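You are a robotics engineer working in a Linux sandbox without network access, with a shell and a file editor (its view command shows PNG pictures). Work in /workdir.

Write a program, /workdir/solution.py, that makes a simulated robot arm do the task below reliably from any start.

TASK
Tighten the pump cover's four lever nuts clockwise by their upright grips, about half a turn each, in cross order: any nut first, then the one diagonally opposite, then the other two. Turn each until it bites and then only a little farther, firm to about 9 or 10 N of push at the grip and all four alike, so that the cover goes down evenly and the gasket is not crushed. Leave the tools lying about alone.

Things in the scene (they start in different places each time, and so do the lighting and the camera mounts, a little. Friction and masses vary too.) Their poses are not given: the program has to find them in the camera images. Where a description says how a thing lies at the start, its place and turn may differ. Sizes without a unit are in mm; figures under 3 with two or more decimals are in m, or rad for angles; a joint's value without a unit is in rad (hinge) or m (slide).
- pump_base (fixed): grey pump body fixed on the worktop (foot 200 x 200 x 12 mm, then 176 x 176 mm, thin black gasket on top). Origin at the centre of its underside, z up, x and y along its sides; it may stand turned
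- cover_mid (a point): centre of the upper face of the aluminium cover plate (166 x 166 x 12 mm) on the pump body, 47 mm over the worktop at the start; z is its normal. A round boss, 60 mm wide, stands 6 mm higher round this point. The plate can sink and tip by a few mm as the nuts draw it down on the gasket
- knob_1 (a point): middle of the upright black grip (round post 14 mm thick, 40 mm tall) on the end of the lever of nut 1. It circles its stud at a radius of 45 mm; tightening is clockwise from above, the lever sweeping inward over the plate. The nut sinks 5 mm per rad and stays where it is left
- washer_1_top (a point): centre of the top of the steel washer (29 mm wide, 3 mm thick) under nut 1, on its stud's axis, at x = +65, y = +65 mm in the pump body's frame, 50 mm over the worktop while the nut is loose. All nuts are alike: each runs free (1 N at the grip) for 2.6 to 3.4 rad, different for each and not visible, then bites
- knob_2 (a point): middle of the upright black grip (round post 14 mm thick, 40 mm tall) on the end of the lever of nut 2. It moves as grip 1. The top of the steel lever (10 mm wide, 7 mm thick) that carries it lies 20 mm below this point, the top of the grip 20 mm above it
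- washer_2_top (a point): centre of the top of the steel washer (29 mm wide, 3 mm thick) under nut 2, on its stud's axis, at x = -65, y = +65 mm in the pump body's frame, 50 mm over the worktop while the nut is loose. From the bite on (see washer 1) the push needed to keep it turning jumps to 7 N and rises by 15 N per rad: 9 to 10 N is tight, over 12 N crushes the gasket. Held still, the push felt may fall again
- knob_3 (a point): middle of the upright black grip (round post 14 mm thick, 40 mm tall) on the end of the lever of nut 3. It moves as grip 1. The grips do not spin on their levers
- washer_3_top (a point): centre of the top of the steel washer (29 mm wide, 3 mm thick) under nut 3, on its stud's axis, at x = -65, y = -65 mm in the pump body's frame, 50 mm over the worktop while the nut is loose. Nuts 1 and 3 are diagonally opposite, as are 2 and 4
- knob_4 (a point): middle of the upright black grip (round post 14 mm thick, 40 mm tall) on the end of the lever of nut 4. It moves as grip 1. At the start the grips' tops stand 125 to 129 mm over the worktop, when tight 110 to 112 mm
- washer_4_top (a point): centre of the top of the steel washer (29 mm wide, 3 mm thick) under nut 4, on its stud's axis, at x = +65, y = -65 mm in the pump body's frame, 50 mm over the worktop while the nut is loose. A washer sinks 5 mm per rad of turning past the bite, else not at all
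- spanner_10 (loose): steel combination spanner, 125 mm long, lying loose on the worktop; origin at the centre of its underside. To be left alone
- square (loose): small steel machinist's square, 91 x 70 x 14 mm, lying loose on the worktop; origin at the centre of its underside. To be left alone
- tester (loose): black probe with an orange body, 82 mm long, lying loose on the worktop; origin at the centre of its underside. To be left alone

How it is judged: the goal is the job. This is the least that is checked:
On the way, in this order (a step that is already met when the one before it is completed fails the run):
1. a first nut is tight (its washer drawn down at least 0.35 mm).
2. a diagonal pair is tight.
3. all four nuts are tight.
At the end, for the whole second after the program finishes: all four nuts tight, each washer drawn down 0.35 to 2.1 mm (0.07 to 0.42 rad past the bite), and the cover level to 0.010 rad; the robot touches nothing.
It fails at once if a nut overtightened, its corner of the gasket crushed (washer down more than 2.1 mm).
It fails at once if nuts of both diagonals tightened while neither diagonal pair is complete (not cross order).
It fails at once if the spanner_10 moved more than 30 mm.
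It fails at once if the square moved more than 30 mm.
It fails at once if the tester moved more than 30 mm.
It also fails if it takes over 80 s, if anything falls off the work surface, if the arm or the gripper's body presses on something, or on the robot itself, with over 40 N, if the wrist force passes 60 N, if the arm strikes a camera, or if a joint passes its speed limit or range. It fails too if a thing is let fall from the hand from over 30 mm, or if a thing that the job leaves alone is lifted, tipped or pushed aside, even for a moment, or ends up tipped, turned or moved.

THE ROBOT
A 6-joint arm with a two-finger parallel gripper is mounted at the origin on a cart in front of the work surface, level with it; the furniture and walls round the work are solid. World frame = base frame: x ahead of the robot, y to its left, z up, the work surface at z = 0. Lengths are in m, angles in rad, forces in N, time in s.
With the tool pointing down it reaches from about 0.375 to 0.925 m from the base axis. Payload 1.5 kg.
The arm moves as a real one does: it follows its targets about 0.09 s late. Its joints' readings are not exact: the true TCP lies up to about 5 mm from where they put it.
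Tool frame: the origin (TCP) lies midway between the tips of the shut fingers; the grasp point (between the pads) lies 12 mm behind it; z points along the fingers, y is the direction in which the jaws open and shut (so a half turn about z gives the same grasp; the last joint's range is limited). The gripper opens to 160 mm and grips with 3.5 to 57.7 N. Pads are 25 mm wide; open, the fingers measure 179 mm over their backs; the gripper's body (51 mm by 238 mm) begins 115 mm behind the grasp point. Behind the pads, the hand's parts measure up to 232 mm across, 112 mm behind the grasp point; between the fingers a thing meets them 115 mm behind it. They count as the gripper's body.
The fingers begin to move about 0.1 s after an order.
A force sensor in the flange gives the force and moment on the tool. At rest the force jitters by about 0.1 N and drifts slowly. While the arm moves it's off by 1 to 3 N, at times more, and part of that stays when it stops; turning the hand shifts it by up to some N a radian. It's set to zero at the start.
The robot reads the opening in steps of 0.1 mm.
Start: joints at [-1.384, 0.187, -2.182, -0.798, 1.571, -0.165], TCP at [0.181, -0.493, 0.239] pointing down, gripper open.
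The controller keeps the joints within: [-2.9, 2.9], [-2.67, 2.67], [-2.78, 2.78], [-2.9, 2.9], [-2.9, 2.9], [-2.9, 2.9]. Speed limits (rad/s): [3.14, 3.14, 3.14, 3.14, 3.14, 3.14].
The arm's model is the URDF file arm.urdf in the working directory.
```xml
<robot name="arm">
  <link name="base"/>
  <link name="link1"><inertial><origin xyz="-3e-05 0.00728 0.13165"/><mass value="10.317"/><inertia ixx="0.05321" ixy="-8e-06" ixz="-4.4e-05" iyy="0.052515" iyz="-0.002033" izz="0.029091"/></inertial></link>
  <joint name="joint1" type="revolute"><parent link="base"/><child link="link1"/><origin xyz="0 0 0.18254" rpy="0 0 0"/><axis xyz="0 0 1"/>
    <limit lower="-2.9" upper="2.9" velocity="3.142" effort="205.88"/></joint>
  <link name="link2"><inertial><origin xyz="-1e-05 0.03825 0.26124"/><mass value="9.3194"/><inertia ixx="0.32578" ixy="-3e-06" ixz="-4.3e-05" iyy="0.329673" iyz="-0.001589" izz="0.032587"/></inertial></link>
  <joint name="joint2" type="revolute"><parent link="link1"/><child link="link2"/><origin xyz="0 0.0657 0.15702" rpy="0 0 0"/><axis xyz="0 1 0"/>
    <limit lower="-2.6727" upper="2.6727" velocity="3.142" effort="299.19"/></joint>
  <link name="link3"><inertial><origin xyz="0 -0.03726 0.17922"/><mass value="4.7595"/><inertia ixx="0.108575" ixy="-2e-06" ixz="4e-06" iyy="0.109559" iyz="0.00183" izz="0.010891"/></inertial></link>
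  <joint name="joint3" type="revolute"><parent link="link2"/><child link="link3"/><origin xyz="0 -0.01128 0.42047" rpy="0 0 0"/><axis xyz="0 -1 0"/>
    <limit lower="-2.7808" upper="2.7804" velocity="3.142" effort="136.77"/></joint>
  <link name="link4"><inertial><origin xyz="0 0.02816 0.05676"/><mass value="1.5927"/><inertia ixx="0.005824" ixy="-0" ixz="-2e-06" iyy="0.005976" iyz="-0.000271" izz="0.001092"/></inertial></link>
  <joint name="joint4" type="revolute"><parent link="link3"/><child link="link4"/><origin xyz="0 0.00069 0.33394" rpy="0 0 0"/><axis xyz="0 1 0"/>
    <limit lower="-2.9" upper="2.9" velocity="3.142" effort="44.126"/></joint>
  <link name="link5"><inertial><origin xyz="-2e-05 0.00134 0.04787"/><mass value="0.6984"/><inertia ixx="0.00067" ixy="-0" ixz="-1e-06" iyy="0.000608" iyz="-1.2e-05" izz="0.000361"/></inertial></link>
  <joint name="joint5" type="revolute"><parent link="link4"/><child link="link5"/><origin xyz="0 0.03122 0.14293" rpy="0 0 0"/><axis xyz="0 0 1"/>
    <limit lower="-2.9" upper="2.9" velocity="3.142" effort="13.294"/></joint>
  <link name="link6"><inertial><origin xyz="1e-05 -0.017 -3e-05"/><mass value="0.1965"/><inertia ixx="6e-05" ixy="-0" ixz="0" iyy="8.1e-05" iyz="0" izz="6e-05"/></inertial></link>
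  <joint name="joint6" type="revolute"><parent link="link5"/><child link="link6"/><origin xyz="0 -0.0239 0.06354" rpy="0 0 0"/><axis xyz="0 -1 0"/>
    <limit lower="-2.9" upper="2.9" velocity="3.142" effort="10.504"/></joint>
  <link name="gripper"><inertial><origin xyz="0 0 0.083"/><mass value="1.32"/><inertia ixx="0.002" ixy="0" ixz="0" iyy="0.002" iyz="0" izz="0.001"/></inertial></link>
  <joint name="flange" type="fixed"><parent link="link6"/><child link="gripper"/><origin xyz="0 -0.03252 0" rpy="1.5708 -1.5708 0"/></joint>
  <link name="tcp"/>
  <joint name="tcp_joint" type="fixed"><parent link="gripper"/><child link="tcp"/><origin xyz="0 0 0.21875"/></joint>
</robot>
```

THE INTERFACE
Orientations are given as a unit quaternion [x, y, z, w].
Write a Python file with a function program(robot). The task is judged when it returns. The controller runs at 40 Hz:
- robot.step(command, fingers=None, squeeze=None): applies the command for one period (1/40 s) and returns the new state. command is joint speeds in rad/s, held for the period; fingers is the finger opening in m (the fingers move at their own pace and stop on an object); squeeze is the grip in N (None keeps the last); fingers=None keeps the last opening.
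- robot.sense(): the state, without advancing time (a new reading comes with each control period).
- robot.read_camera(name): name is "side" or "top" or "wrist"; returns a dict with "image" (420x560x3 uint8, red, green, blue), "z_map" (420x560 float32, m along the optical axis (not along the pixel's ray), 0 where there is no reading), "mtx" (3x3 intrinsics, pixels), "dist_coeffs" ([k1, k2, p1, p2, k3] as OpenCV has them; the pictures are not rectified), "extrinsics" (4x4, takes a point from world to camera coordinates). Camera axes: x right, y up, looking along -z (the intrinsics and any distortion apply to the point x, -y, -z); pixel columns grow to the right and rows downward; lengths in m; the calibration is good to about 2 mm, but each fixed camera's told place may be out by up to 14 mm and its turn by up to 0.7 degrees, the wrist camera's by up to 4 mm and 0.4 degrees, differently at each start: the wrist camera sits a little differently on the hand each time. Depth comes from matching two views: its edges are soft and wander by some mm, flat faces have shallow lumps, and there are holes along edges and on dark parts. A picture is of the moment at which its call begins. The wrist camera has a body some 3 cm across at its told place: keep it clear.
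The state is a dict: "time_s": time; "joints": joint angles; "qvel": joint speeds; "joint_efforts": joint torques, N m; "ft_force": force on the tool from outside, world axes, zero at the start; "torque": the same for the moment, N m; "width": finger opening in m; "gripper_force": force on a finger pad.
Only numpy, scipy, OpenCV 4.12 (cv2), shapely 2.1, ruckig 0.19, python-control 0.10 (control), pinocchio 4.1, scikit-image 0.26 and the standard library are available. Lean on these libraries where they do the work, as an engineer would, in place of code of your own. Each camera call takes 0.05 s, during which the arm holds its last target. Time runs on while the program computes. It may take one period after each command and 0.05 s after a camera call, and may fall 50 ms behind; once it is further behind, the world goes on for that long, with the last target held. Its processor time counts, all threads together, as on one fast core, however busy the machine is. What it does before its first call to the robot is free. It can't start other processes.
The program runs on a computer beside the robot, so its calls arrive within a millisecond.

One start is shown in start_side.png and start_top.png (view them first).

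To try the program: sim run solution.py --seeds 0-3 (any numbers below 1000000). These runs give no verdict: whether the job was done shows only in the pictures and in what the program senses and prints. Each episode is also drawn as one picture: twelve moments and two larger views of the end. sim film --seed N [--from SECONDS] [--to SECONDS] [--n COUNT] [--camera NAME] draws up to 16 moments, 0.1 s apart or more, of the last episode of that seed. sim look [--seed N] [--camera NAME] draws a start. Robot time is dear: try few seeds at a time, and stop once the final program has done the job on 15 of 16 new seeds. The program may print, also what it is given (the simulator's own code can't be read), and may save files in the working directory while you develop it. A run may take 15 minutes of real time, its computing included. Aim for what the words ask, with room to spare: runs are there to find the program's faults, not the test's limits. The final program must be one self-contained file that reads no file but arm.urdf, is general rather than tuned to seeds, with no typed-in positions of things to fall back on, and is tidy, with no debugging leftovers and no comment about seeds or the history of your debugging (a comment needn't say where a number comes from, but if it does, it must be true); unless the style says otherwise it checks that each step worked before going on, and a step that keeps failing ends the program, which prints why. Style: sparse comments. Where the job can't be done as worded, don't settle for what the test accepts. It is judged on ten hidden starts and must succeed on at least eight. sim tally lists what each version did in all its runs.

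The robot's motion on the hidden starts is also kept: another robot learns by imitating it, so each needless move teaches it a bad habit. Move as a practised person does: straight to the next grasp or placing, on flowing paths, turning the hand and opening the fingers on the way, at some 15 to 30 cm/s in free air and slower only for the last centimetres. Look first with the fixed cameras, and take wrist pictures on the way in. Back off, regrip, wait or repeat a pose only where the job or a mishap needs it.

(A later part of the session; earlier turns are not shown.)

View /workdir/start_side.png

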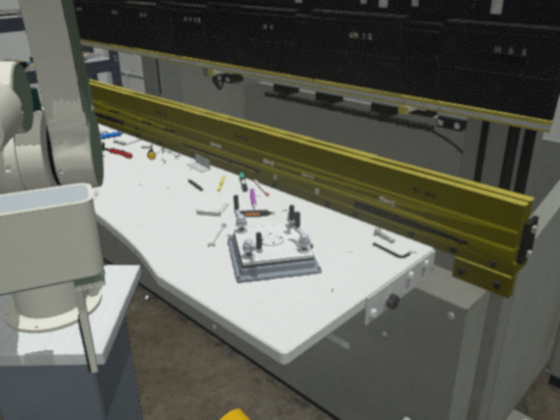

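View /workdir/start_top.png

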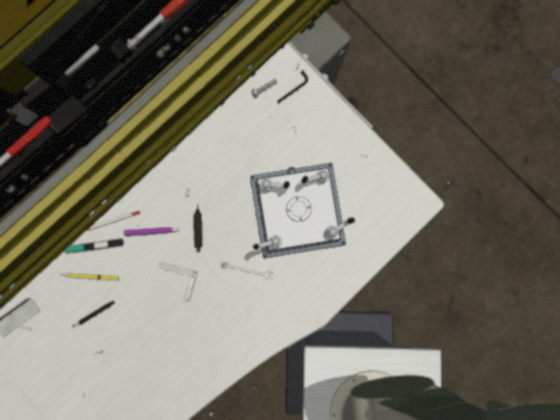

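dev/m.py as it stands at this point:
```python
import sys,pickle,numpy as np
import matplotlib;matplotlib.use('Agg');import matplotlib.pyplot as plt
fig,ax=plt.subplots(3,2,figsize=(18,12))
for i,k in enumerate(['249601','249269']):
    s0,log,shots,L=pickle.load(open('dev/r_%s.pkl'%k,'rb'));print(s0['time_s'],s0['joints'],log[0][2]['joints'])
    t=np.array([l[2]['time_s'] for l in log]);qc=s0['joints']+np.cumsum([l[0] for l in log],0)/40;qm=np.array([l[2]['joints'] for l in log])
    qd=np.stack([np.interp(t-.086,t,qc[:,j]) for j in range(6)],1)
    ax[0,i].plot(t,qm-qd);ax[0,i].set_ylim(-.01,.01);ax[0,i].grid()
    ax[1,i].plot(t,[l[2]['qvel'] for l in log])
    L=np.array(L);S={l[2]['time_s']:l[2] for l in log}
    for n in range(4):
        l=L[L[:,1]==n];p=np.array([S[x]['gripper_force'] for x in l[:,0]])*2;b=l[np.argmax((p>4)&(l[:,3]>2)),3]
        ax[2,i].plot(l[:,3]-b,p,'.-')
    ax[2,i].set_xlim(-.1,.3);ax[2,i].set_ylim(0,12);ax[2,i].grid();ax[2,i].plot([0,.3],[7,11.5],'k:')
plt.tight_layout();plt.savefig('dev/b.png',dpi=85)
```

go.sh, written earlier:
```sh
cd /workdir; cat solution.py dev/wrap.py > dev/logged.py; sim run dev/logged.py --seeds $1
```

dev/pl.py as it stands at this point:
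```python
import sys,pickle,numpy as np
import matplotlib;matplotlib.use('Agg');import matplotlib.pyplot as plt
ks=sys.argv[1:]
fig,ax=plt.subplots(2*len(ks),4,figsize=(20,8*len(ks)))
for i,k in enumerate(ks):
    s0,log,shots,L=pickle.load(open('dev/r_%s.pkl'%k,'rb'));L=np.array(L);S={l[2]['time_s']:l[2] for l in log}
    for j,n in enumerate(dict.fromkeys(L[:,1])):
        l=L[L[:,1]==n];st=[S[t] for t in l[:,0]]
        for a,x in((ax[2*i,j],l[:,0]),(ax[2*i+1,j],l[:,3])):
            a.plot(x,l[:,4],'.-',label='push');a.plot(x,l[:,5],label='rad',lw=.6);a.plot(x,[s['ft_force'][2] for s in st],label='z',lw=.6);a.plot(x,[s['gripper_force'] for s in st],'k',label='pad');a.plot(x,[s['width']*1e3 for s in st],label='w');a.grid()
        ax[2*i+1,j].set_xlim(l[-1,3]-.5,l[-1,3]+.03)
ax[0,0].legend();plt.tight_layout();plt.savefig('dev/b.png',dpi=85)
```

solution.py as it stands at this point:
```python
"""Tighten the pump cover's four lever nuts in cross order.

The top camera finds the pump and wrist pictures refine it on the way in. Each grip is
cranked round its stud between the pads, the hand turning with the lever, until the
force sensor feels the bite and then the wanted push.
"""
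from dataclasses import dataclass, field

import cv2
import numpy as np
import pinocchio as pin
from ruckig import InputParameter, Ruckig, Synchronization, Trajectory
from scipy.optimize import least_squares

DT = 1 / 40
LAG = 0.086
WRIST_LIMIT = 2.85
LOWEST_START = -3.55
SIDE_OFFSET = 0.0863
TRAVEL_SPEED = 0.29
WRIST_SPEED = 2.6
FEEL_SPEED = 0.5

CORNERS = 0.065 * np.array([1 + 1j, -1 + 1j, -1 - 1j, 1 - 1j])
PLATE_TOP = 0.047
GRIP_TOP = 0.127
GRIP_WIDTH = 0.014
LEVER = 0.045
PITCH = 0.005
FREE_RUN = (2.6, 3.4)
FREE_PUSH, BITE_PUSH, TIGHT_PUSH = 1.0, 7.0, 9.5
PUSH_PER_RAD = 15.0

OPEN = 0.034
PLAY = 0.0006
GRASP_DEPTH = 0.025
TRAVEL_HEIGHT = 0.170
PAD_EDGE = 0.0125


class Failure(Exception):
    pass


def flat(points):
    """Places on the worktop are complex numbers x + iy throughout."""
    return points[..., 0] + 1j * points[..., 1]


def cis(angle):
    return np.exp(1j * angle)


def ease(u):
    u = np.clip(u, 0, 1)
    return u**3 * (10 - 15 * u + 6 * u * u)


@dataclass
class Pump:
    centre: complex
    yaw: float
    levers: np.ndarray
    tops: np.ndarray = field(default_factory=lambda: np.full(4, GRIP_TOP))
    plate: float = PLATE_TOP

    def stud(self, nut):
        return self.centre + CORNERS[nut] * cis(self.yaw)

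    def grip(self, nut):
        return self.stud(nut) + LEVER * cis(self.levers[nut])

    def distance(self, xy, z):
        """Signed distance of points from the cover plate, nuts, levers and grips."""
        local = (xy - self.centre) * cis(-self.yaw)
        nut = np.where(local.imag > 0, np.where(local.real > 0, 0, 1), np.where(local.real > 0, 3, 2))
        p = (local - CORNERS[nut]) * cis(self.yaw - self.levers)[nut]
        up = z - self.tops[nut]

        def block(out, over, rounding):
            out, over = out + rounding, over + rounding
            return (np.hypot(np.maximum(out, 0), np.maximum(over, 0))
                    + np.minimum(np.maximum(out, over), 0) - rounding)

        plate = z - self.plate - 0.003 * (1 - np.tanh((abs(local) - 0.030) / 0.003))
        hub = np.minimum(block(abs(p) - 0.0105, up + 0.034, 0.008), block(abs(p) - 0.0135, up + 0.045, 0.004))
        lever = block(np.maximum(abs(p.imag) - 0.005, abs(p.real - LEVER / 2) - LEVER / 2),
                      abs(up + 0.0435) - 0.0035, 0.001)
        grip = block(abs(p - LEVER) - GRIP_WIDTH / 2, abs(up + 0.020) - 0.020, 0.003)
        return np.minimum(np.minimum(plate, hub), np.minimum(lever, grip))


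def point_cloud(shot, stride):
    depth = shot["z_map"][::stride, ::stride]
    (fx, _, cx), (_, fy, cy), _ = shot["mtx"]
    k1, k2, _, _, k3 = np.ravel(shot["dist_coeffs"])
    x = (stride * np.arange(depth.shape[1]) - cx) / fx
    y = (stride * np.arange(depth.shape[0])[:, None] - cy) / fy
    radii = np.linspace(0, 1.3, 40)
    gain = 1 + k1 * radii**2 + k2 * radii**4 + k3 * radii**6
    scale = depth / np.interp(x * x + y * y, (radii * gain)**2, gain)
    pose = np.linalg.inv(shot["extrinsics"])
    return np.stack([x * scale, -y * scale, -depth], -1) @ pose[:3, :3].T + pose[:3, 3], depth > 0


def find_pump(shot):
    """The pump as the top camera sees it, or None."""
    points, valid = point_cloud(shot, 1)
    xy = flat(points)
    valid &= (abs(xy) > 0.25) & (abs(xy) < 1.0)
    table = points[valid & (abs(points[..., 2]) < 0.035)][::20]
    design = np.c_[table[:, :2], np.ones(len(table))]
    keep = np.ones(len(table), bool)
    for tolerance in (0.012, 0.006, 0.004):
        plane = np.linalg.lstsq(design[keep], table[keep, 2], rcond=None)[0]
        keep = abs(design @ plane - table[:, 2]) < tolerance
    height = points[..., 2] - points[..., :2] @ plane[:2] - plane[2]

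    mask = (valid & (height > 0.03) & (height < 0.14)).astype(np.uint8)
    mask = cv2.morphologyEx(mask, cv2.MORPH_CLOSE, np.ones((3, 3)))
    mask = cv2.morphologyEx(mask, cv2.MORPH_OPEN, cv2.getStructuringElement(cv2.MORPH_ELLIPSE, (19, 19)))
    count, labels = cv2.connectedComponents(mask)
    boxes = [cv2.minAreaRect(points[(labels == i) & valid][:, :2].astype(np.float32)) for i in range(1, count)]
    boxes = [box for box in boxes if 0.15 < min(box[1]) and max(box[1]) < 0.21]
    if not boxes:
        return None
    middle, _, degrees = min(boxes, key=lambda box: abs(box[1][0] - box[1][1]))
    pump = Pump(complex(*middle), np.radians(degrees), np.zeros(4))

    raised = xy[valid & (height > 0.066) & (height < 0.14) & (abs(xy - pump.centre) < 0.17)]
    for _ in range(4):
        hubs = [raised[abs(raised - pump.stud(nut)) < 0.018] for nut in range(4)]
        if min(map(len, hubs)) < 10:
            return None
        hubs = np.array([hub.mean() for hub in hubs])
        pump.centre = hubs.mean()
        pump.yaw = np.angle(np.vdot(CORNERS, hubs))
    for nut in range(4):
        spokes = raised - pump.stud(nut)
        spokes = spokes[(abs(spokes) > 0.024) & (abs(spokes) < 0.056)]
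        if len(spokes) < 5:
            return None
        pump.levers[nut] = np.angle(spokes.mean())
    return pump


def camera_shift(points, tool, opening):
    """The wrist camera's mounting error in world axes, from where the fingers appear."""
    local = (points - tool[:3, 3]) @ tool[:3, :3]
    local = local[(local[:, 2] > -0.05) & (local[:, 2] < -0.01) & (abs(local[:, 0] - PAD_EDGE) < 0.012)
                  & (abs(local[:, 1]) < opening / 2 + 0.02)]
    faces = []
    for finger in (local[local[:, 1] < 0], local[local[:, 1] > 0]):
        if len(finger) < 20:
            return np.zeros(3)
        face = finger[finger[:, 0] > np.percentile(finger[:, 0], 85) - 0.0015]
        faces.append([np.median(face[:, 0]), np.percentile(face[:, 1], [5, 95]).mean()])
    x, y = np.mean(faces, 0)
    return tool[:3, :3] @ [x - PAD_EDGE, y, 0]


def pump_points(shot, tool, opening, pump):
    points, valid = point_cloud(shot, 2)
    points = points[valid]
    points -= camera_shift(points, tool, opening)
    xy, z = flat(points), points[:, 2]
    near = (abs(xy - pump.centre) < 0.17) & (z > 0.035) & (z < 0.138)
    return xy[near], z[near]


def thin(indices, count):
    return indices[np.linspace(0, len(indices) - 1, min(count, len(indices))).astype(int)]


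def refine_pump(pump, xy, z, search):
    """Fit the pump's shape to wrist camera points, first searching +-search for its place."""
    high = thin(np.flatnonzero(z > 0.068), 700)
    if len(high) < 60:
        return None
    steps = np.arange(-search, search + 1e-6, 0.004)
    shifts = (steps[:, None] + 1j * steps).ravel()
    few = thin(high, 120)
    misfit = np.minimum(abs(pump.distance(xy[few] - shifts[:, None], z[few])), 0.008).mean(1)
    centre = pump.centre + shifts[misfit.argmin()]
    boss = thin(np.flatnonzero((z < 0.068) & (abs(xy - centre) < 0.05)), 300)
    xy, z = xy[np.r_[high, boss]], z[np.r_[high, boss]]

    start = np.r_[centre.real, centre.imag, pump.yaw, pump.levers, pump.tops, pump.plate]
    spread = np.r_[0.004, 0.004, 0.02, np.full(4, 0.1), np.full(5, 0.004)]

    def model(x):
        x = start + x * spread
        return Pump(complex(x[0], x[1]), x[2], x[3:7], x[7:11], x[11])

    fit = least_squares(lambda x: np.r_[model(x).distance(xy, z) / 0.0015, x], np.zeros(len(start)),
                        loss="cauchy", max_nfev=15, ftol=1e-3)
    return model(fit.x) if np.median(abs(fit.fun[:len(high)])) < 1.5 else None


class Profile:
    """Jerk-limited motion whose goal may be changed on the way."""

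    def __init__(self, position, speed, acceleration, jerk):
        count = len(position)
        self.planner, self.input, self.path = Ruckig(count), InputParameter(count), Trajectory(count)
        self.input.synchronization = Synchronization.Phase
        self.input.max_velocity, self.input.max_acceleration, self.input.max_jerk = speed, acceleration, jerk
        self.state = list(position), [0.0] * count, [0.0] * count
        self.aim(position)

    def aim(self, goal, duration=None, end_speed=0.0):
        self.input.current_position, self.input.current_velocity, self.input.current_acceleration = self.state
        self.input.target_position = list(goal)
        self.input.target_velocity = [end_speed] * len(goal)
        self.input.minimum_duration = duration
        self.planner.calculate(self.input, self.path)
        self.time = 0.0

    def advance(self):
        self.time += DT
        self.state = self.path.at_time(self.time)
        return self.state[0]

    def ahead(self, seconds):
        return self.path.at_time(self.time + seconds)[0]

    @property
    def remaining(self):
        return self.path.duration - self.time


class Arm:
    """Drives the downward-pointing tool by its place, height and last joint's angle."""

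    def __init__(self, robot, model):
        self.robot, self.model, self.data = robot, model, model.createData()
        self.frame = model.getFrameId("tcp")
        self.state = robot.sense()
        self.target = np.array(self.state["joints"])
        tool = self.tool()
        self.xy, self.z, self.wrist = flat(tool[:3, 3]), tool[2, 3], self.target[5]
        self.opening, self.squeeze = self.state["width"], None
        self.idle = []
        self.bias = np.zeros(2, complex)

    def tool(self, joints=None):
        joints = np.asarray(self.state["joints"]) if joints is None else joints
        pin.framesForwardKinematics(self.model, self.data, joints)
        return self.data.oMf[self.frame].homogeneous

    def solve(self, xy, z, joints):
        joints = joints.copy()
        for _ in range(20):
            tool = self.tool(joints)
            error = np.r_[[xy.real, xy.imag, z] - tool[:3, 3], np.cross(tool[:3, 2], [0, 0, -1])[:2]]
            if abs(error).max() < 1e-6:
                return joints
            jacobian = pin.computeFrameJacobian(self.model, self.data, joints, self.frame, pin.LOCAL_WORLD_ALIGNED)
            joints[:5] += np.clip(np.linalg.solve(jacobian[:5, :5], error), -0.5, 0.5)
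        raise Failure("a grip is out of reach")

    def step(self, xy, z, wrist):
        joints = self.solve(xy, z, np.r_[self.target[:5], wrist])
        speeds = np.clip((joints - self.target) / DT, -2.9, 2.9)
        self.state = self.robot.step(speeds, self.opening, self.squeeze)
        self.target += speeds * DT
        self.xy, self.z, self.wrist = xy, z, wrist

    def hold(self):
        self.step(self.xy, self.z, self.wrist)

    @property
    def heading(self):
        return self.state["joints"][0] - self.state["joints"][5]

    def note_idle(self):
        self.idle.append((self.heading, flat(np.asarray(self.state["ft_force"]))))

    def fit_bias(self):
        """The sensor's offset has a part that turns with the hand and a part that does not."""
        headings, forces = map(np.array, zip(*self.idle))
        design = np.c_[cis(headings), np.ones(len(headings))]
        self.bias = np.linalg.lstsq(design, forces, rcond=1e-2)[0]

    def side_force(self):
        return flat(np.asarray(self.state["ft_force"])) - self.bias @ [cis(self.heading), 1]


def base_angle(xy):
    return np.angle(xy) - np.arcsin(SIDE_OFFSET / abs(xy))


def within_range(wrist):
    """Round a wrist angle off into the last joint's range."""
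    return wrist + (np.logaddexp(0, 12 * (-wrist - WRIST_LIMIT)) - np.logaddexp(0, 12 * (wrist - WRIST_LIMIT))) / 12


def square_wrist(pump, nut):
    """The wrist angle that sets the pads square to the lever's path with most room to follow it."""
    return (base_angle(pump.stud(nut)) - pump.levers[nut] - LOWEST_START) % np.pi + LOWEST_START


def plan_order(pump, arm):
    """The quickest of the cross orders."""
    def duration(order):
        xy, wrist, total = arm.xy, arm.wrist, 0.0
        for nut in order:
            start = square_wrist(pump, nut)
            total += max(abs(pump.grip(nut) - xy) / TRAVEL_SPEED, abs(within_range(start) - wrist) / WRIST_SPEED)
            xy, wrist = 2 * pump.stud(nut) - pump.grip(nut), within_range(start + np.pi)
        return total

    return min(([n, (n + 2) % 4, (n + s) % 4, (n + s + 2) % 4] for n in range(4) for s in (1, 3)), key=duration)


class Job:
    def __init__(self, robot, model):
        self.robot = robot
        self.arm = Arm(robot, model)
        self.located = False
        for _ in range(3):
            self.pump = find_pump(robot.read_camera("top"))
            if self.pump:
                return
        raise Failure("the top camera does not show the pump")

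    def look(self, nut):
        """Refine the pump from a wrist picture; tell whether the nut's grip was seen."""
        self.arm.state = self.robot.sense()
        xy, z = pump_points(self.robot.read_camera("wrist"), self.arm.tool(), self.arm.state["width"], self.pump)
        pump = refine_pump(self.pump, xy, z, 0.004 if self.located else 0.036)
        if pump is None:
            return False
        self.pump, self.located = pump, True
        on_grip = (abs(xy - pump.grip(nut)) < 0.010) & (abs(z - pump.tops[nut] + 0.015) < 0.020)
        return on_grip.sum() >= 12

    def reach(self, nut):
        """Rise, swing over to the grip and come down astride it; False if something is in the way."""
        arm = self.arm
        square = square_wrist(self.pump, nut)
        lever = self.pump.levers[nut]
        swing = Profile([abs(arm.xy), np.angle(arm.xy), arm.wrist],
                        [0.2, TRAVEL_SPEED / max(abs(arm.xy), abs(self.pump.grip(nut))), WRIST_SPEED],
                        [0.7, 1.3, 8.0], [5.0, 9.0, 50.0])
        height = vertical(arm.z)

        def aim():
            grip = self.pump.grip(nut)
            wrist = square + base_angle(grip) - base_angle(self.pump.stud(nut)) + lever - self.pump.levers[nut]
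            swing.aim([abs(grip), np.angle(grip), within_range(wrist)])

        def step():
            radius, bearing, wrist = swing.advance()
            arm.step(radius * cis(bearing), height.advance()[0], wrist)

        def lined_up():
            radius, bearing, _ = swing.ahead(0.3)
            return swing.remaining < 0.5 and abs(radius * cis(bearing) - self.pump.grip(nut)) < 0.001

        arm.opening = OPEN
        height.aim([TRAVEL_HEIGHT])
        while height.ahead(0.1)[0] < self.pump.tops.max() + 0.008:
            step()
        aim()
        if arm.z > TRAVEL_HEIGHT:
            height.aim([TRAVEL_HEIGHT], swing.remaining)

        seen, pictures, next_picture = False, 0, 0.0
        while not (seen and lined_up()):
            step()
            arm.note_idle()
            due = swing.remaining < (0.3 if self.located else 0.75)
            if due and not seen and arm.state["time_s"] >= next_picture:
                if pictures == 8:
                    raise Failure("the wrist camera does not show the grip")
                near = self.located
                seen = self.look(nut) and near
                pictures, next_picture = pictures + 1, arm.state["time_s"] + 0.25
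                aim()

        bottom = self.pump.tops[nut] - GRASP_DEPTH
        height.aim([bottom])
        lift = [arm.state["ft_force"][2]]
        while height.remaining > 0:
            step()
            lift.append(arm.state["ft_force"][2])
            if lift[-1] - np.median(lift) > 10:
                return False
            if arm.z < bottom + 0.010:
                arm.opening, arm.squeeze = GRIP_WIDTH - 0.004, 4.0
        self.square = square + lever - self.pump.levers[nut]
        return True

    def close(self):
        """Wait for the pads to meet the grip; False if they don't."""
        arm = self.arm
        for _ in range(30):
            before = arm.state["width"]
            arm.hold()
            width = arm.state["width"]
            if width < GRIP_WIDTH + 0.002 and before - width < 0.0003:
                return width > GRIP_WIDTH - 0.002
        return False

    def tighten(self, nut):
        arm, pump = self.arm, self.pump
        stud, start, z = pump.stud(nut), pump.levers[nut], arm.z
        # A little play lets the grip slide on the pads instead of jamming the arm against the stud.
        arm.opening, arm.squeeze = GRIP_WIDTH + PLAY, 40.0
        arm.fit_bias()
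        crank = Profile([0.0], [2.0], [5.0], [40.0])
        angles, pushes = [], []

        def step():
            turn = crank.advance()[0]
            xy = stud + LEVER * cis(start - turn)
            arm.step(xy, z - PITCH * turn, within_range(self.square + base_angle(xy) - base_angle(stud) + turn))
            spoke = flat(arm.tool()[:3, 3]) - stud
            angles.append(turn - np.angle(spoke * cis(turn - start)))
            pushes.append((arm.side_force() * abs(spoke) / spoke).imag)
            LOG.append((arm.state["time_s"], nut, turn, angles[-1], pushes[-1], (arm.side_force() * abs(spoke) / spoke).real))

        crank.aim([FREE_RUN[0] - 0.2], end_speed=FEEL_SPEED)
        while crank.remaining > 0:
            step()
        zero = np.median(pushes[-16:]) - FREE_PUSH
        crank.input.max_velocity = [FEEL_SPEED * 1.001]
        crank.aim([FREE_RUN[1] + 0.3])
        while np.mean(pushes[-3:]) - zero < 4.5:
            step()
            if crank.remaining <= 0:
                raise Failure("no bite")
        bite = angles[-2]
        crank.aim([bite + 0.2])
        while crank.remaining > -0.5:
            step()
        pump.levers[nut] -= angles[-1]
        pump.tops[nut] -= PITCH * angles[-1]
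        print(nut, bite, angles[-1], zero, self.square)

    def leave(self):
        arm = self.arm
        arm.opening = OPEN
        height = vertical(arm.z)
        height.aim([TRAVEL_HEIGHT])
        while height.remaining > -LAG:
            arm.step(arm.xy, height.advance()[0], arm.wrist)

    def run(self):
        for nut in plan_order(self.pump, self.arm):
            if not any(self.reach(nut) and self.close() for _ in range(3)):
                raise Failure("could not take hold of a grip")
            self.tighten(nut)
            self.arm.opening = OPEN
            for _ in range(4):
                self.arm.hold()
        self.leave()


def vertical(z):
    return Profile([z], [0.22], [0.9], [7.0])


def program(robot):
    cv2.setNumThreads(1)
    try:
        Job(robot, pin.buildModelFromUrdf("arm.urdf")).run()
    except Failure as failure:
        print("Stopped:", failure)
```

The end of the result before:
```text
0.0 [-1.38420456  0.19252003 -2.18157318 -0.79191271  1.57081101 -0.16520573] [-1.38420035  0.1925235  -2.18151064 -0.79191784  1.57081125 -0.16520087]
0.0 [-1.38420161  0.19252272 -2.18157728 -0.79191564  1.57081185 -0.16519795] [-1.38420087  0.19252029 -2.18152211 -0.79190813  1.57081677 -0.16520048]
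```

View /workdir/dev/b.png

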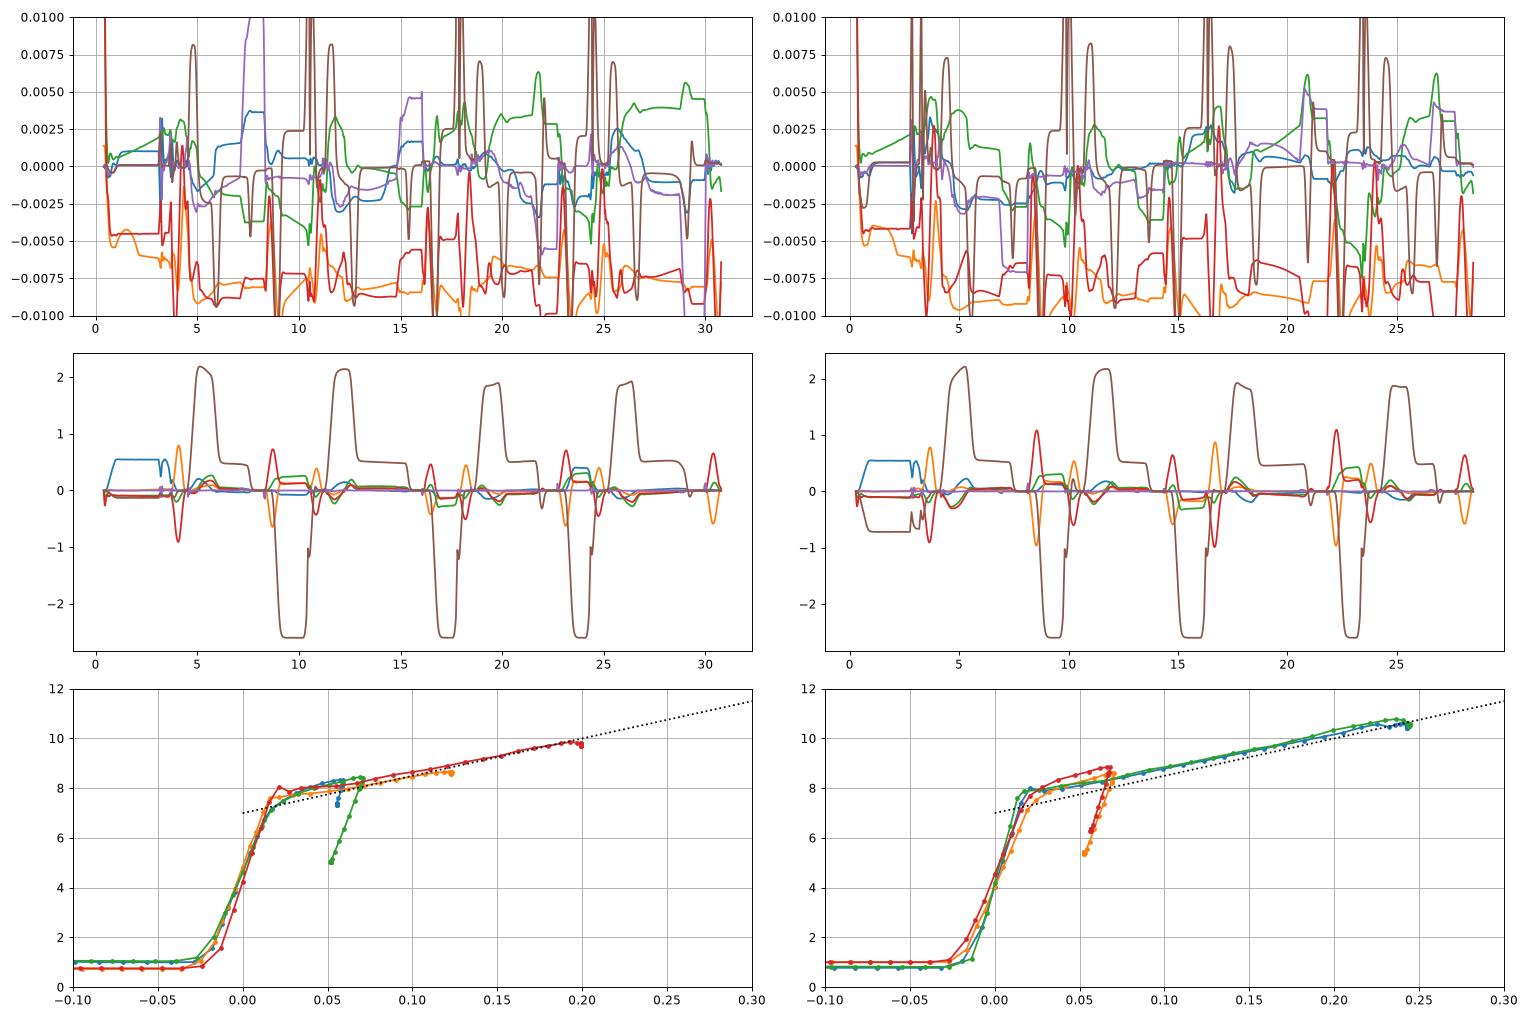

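```bash
cd /workdir; cat > dev/m.py <<'E'
import sys,pickle,numpy as np
import matplotlib;matplotlib.use('Agg');import matplotlib.pyplot as plt
fig,ax=plt.subplots(5,1,figsize=(18,14))
s0,log,shots,L=pickle.load(open('dev/r_249601.pkl','rb'))
t=np.array([l[2]['time_s'] for l in log]);v=np.array([l[0] for l in log]);qc=s0['joints']+np.cumsum(v,0)/40;qm=np.array([l[2]['joints'] for l in log])
qd=np.stack([np.interp(t-.086,t,qc[:,j]) for j in range(6)],1)
for j in range(5):
    ax[j].plot(t,(qm-qd)[:,j]*1e3);ax[j].plot(t,v[:,j]*20);ax[j].plot(t,[l[2]['gripper_force'] for l in log],'k',lw=.5);ax[j].set_ylim(-14,14);ax[j].grid()
print(v[:3],(qm-qc)[:12].round(4))
plt.tight_layout();plt.savefig('dev/b.png',dpi=85)
E
python dev/m.py
```

View /workdir/dev/b.png

```text
[[ 1.31548103e-03 -5.50313093e-02 -4.81998331e-01 -8.82358071e-01
  -7.32452904e-04 -2.21226953e-04]
 [ 6.47209361e-03  1.02906878e-02 -8.38468643e-03 -1.86753799e-02
   9.35589384e-10 -1.54858867e-03]
 [ 1.75664517e-02  2.56226504e-02 -2.11188486e-02 -4.67415142e-02
   2.54054555e-09 -4.20331211e-03]] [[-0.      0.0014  0.0121  0.0221  0.      0.    ]
 [-0.0002  0.0012  0.0119  0.0211  0.      0.    ]
 [-0.0007  0.0005  0.0107  0.0164  0.0001  0.0002]
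 [-0.0016 -0.001   0.0089  0.0115 -0.0001  0.0004]
 [-0.003  -0.0026  0.007   0.0078 -0.0002  0.0007]
 [-0.0048 -0.0037  0.0057  0.0057 -0.0001  0.0012]
 [-0.0071 -0.0044  0.0049  0.0048 -0.0002  0.0018]
 [-0.0098 -0.0048  0.0045  0.0045 -0.0004  0.0022]
 [-0.0127 -0.0053  0.0043  0.0044 -0.0005  0.0028]
 [-0.0155 -0.0058  0.0044  0.0042 -0.0005  0.0034]
 [-0.0182 -0.0062  0.0049  0.0037 -0.0004  0.0039]
 [-0.0209 -0.0064  0.0055  0.003  -0.0004  0.0046]]
```

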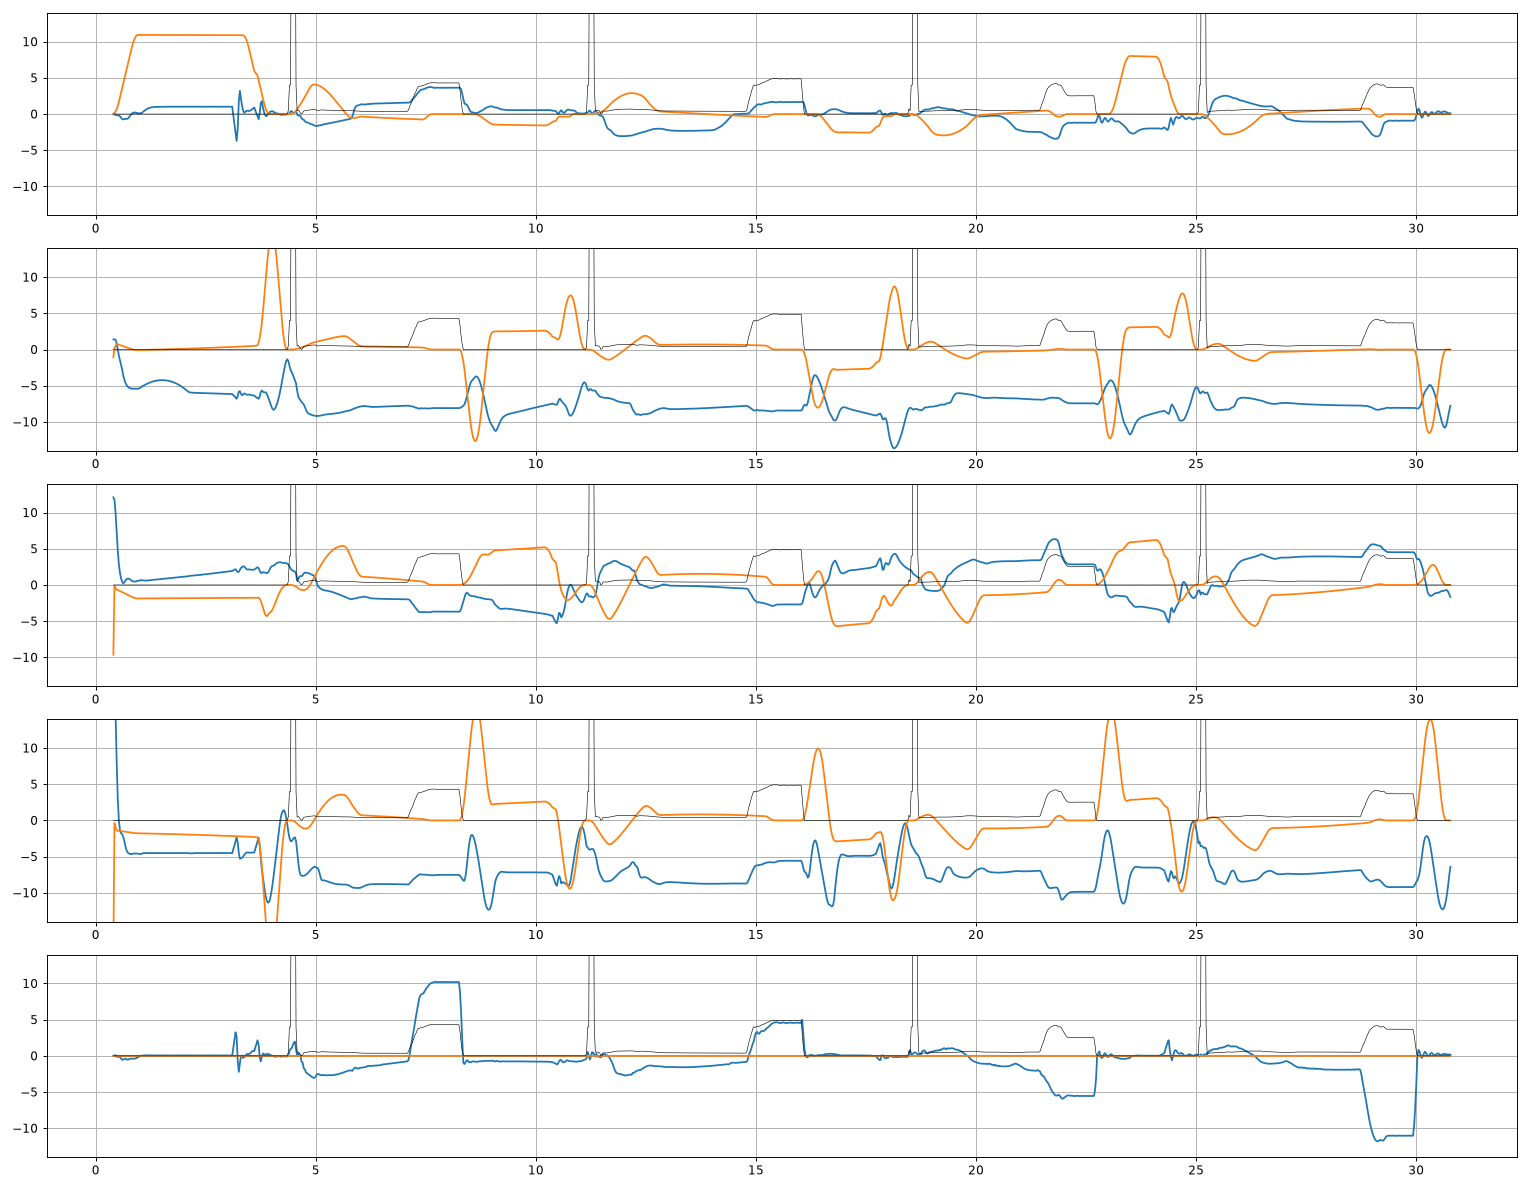

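```bash
cd /workdir; python - <<'E'
s=open('solution.py').read()
a=s.index("class Arm:");b=s.index("def base_angle")
s=s[:a]+'''class Arm:
    """Drives the downward-pointing tool by its place, its height and the last joint's angle."""

    def __init__(self, robot, model):
        self.robot, self.model, self.data = robot, model, model.createData()
        self.frame = model.getFrameId("tcp")
        self.state = robot.sense()
        self.sent = np.array(self.state["joints"])
        place = self.tool()[:3, 3]
        self.xy, self.z, self.wrist = flat(place), place[2], self.sent[5]
        self.wanted = self.solve(self.xy, self.z, self.sent)
        self.trim = self.sent - self.wanted
        self.history = deque(maxlen=12)
        self.opening, self.squeeze = self.state["width"], None

    def tool(self, joints=None):
        joints = np.asarray(self.state["joints"]) if joints is None else joints
        pin.framesForwardKinematics(self.model, self.data, joints)
        return self.data.oMf[self.frame].homogeneous

    def solve(self, xy, z, joints):
        joints = joints.copy()
        for _ in range(20):
            tool = self.tool(joints)
            error = np.r_[[xy.real, xy.imag, z] - tool[:3, 3], np.cross(tool[:3, 2], [0, 0, -1])[:2]]
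            if abs(error).max() < 1e-6:
                return joints
            jacobian = pin.computeFrameJacobian(self.model, self.data, joints, self.frame, pin.LOCAL_WORLD_ALIGNED)
            joints[:5] += np.linalg.solve(jacobian[:5, :5], error)
        raise Failure("a grip is out of reach")

    def step(self, xy, z, wrist):
        self.history.append(np.r_[self.robot.sense()["time_s"], self.wanted])
        self.wanted = self.solve(xy, z, np.r_[self.wanted[:5], wrist])
        speeds = np.clip((self.wanted + self.trim - self.sent) / DT, -2.9, 2.9)
        self.state = self.robot.step(speeds, self.opening, self.squeeze)
        self.sent += speeds * DT
        self.xy, self.z, self.wrist = xy, z, wrist
        self.history.append(np.r_[self.state["time_s"] - 1e-6, self.wanted])
        # Take out sag and friction, but not the give under load.
        if self.push < BITE_FELT:
            times, *joints = np.transpose(self.history)
            due = np.array([np.interp(self.state["time_s"] - LAG, times, joint) for joint in joints])
            self.trim[:5] += 0.05 * (due - self.state["joints"])[:5]

    def hold(self):
        self.step(self.xy, self.z, self.wrist)

    @property
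    def push(self):
        """Load on the one pad that touches; the gripper reports the mean of the two."""
        return 2 * self.state["gripper_force"]


'''+s[b:]
a=s.index("    def close(self)");b=s.index("    def leave")
s=s[:a]+'''    def close(self):
        """Wait for the pads to meet the grip; False if they don't."""
        arm = self.arm
        for _ in range(30):
            before = arm.state["width"]
            arm.hold()
            width = arm.state["width"]
            if width < GRIP_WIDTH + 0.002 and before - width < 0.0003:
                return width > GRIP_WIDTH - 0.0025
        return False

    def tighten(self, nut):
        arm, pump = self.arm, self.pump
        stud, start, z = pump.stud(nut), pump.levers[nut], arm.z
        # A little play lets the grip slide on the pads instead of jamming the arm against the stud.
        arm.opening = arm.state["width"] + PLAY
        turns, angles, pushes = [0.0], [], []

        def turn_to(turn):
            if arm.state["width"] > arm.opening - PLAY / 2:
                arm.squeeze = FIRM_SQUEEZE
            xy = stud + LEVER * cis(start - turn)
            arm.step(xy, z - PITCH * turn, self.wrist_for(nut, turn))
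            turns.append(turn)
            angles.append(turn - np.angle((flat(arm.tool()[:3, 3]) - stud) * cis(turn - start)))
            pushes.append(arm.push)
            LOG.append((arm.state["time_s"], nut, turn, angles[-1], pushes[-1], 0))

        crank = Profile([0.0], [2.3], [6.0], [45.0])
        crank.aim([FREE_RUN[0] - 0.15], end_speed=FEEL_SPEED)
        while crank.remaining > 0:
            turn_to(crank.advance()[0])
            if turns[-1] > 0.5 and arm.push > CRUSH_PUSH:
                raise Failure("a lever jammed before it could bite")
        while arm.push < BITE_FELT:
            if angles[-1] > FREE_RUN[1] + 0.3:
                raise Failure("a nut did not bite")
            turn_to(turns[-1] + FEEL_SPEED * DT)
        bite = np.interp(BITE_FELT, pushes[-2:], angles[-2:])

        # The same turn past the bite for every nut, amended if the push is not as expected.
        for _ in range(80):
            past = angles[-1] - bite
            goal = np.clip(PAST_BITE, *(past + (np.array(TIGHT_PUSH) - arm.push) / PUSH_PER_RAD))
            left = np.clip(goal, *PAST_BITE_RANGE) - past
            if left < 0.008:
                break
            under_way = turns[-1] - turns[-1 - round(LAG / DT)]
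            turn_to(turns[-1] + np.clip((left - under_way) / 0.1, 0, FEEL_SPEED) * DT)
        push = max(pushes[-4:])
        print(f"Nut turned {angles[-1]:.2f} rad, {past:.3f} past the bite, push {push:.1f} N")
        if not TIGHT_PUSH[0] - 1 < push < CRUSH_PUSH:
            raise Failure("a nut did not come to the wanted push")
        pump.levers[nut] -= angles[-1]
        pump.tops[nut] -= PITCH * angles[-1]

'''+s[b:]
s=s.replace('''    def look(self, nut):''','''    def wrist_for(self, nut, turn):
        """The wrist angle that keeps the pads square to the grip's path, as far as its range allows."""
        lever = self.pump.levers[nut] - turn
        grip = self.pump.stud(nut) + LEVER * cis(lever)
        return within_range(base_angle(grip) - lever + self.half_turns[nut] * np.pi)

    def look(self, nut):''')
a=s.index("def square_wrist");b=s.index("    def wrist_for")
s=s[:a]+'''def vertical(z):
    return Profile([z], [0.22], [0.9], [7.0])


class Job:
    def __init__(self, robot, model):
        self.robot = robot
        self.arm = Arm(robot, model)
        self.located = False
        for _ in range(3):
            self.pump = find_pump(robot.read_camera("top"))
            if self.pump:
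                break
        else:
            raise Failure("the top camera does not show the pump")
        # Of the two ways round to hold a grip, take the one that leaves the wrist most room to follow it.
        square = base_angle(self.pump.stud(np.arange(4))) - self.pump.levers
        self.half_turns = np.ceil((LOWEST_START - square) / np.pi)

    def travel_time(self, order):
        xy, wrist, total = self.arm.xy, self.arm.wrist, 0.0
        for nut in order:
            grip = self.pump.grip(nut)
            total += max(abs(grip - xy) / TRAVEL_SPEED, abs(self.wrist_for(nut, 0) - wrist) / WRIST_SPEED)
            xy, wrist = 2 * self.pump.stud(nut) - grip, self.wrist_for(nut, np.pi)
        return total

'''+s[b:]
s=s.replace('''        square = square_wrist(self.pump, nut)
        lever = self.pump.levers[nut]
''','')
s=s.replace('''            wrist = square + base_angle(grip) - base_angle(self.pump.stud(nut)) + lever - self.pump.levers[nut]
            swing.aim([abs(grip), np.angle(grip), within_range(wrist)])''','''            swing.aim([abs(grip), np.angle(grip), self.wrist_for(nut, 0)])''')
s=s.replace("            arm.note_idle()\n","").replace("        self.square = square + lever - self.pump.levers[nut]\n","")
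s=s.replace("GRIP_WIDTH - 0.004, 4.0","GRIP_WIDTH - 0.005, LIGHT_SQUEEZE").replace("if arm.z < bottom + 0.010:","if arm.z < bottom + 0.007:")
a=s.index("    def leave")
s=s[:a]+'''    def release(self):
        self.arm.opening = OPEN
        for _ in range(20):
            self.arm.hold()
            if self.arm.push < BITE_PUSH:
                return
        raise Failure("the fingers did not let go")

    def leave(self):
        arm = self.arm
        arm.opening = OPEN
        height = vertical(arm.z)
        height.aim([max(arm.z, TRAVEL_HEIGHT)])
        while height.remaining > -LAG:
            arm.step(arm.xy, height.advance()[0], arm.wrist)

    def run(self):
        orders = [np.array([0, 2, side, side + 2]) + first for first in range(4) for side in (1, 3)]
        try:
            for nut in min(np.mod(orders, 4), key=self.travel_time):
                if not any(self.reach(nut) and self.close() for _ in range(3)):
                    raise Failure("could not take hold of a grip")
                self.tighten(nut)
                self.release()
        finally:
            self.leave()


def program(robot):
    cv2.setNumThreads(1)
    try:
        Job(robot, pin.buildModelFromUrdf("arm.urdf")).run()
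    except Failure as failure:
        print("Stopped:", failure)
'''
a=s.index("DT = 1 / 40");b=s.index("class Failure")
s=s[:a]+'''DT = 1 / 40
LAG = 0.086
SIDE_OFFSET = 0.0863
WRIST_LIMIT = 2.85
LOWEST_START = -3.6
PAD_EDGE = 0.0125

CORNERS = 0.065 * np.array([1 + 1j, -1 + 1j, -1 - 1j, 1 - 1j])
PLATE_TOP = 0.047
GRIP_TOP = 0.127
GRIP_WIDTH = 0.014
LEVER = 0.045
PITCH = 0.005
FREE_RUN = (2.6, 3.4)
BITE_PUSH, CRUSH_PUSH, PUSH_PER_RAD = 7.0, 12.0, 15.0

BITE_FELT = 4.0
TIGHT_PUSH = (9.3, 10.1)
PAST_BITE = 0.18
PAST_BITE_RANGE = (0.14, 0.26)

OPEN = 0.032
PLAY = 0.0012
LIGHT_SQUEEZE, FIRM_SQUEEZE = 4.0, 30.0
GRASP_DEPTH = 0.025
TRAVEL_HEIGHT = 0.170
TRAVEL_SPEED = 0.29
WRIST_SPEED = 2.6
FEEL_SPEED = 0.8


'''+s[b:]
a=s.index("def ease");b=s.index("@dataclass");s=s[:a]+s[b:]
s=s.replace("from dataclasses","from collections import deque\nfrom dataclasses").replace("force sensor feels the bite and then the wanted push.","pushing pad feels the bite and then the wanted push.")
open('solution.py','w').write(s)
E
cat > dev/pl.py <<'E'
import sys,pickle,numpy as np,pinocchio as pin
import matplotlib;matplotlib.use('Agg');import matplotlib.pyplot as plt
M=pin.buildModelFromUrdf('arm.urdf');D=M.createData();F=M.getFrameId('tcp')
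def fk(q):
    pin.framesForwardKinematics(M,D,q);return D.oMf[F].homogeneous.copy()
ks=sys.argv[1:]
fig,ax=plt.subplots(len(ks),3,figsize=(22,3.6*len(ks)),width_ratios=[3,3,1.3],squeeze=False)
for i,k in enumerate(ks):
    s0,log,shots,L=pickle.load(open('dev/r_%s.pkl'%k,'rb'));L=np.array(L);S={l[2]['time_s']:l[2] for l in log}
    t=np.array(list(S));T=np.array([fk(s['joints']) for s in S.values()]);P=T[:,:3,3];q=np.array([s['joints'] for s in S.values()])
    ax[i,0].plot(t,[2*s['gripper_force'] for s in S.values()],'k');ax[i,0].plot(t,[s['ft_force'][2] for s in S.values()],'g',lw=.6);ax[i,0].plot(t,[s['width']*300 for s in S.values()],'r');ax[i,0].set_ylim(-10,14)
    ax[i,1].plot(t[1:],np.linalg.norm(np.diff(P,axis=0),axis=1)/np.diff(t));ax[i,1].plot(t,P[:,2]);ax[i,1].plot(t,q[:,5]/10)
    tips=np.concatenate([P+T[:,:3,1]*a*.119+T[:,:3,0]*b*.026 for a in(1,-1) for b in(1,-1)]);print(k,'wall gap %.3f'%(.78-(tips[:,0]+tips[:,1]).max()/2**.5),'qmax',abs(q).max(0).round(2))
    for n in range(4):
        l=L[L[:,1]==n]
        if len(l)==0:continue
        j=np.argmax((l[:,4]>4)&(l[:,3]>2));b=np.interp(4,l[j-1:j+1,4],l[j-1:j+1,3]);ax[i,2].plot(l[:,3]-b,l[:,4],'.-')
    ax[i,2].set_xlim(-.1,.3);ax[i,2].set_ylim(0,12)
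for a in ax.ravel():a.grid()
plt.tight_layout();plt.savefig('dev/b.png',dpi=85)
E
bash dev/go.sh 0-3 | tee dev/out; python dev/pl.py $(grep -oP 'key \K\d+' dev/out)
```

View /workdir/dev/b.png

```text
seed 0: ran (26.49 s, 0.07 s of it while the program computed)
  peaks (forces smoothed over 0.04 s; joint_speed as a share of its limit): {'wrist_N': 12.14, 'joint_speed': 0.83}
  printed:
    Nut turned 3.10 rad, 0.173 past the bite, push 9.6 N
    Nut turned 3.62 rad, 0.173 past the bite, push 9.6 N
    Nut turned 3.06 rad, 0.172 past the bite, push 9.7 N
    Nut turned 3.47 rad, 0.163 past the bite, push 10.0 N
    key 249601 shots [0.0, 2.84, 3.34, 9.09, 14.99, 20.19]
seed 1: ran (24.92 s, 0.12 s of it while the program computed)
  peaks (forces smoothed over 0.04 s; joint_speed as a share of its limit): {'wrist_N': 12.4, 'joint_speed': 0.83}
  printed:
    Nut turned 3.22 rad, 0.173 past the bite, push 9.9 N
    Nut turned 3.07 rad, 0.174 past the bite, push 9.9 N
    Nut turned 3.38 rad, 0.172 past the bite, push 9.8 N
    Nut turned 2.76 rad, 0.146 past the bite, push 10.0 N
    key 249269 shots [0.0, 2.62, 3.04, 8.49, 13.94, 19.47]
seed 2: stopped at 80.00 s: out of time (80.0 s)
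  peaks (forces smoothed over 0.04 s; joint_speed as a share of its limit): {'wrist_N': 12.39, 'joint_speed': 0.83}
  printed:
    Nut turned 3.16 rad, 0.172 past the bite, push 9.5 N
    Nut turned 2.97 rad, 0.172 past the bite, push 9.8 N
    Nut turned 3.34 rad, 0.173 past the bite, push 9.2 N
    key 252874 shots [0.0, 3.65, 4.17, 8.97, 14.25]
seed 3: ran (25.71 s, 0.11 s of it while the program computed)
  peaks (forces smoothed over 0.04 s; joint_speed as a share of its limit): {'wrist_N': 12.72, 'joint_speed': 0.83}
  printed:
    Nut turned 3.35 rad, 0.165 past the bite, push 10.0 N
    Nut turned 3.66 rad, 0.172 past the bite, push 9.6 N
    Nut turned 3.31 rad, 0.156 past the bite, push 10.0 N
    Nut turned 2.84 rad, 0.172 past the bite, push 10.0 N
    key 234240 shots [0.0, 2.48, 2.73, 3.08, 8.66, 14.78, 20.16]
seed 0 drawn, picture: /workdir/pics/film_13_0.png
seed 1 drawn, picture: /workdir/pics/film_13_1.png
seed 2 drawn, picture: /workdir/pics/film_13_2.png
seed 3 drawn, picture: /workdir/pics/film_13_3.png
4 run
249601 wall gap 0.029 qmax [1.38 0.79 2.55 1.48 1.58 2.82]
249269 wall gap 0.092 qmax [1.38 0.66 2.71 1.68 1.58 2.15]
252874 wall gap 0.045 qmax [1.38 0.78 2.33 1.35 1.58 2.85]
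234240 wall gap 0.014 qmax [1.38 0.79 2.46 1.43 1.57 2.26]
```

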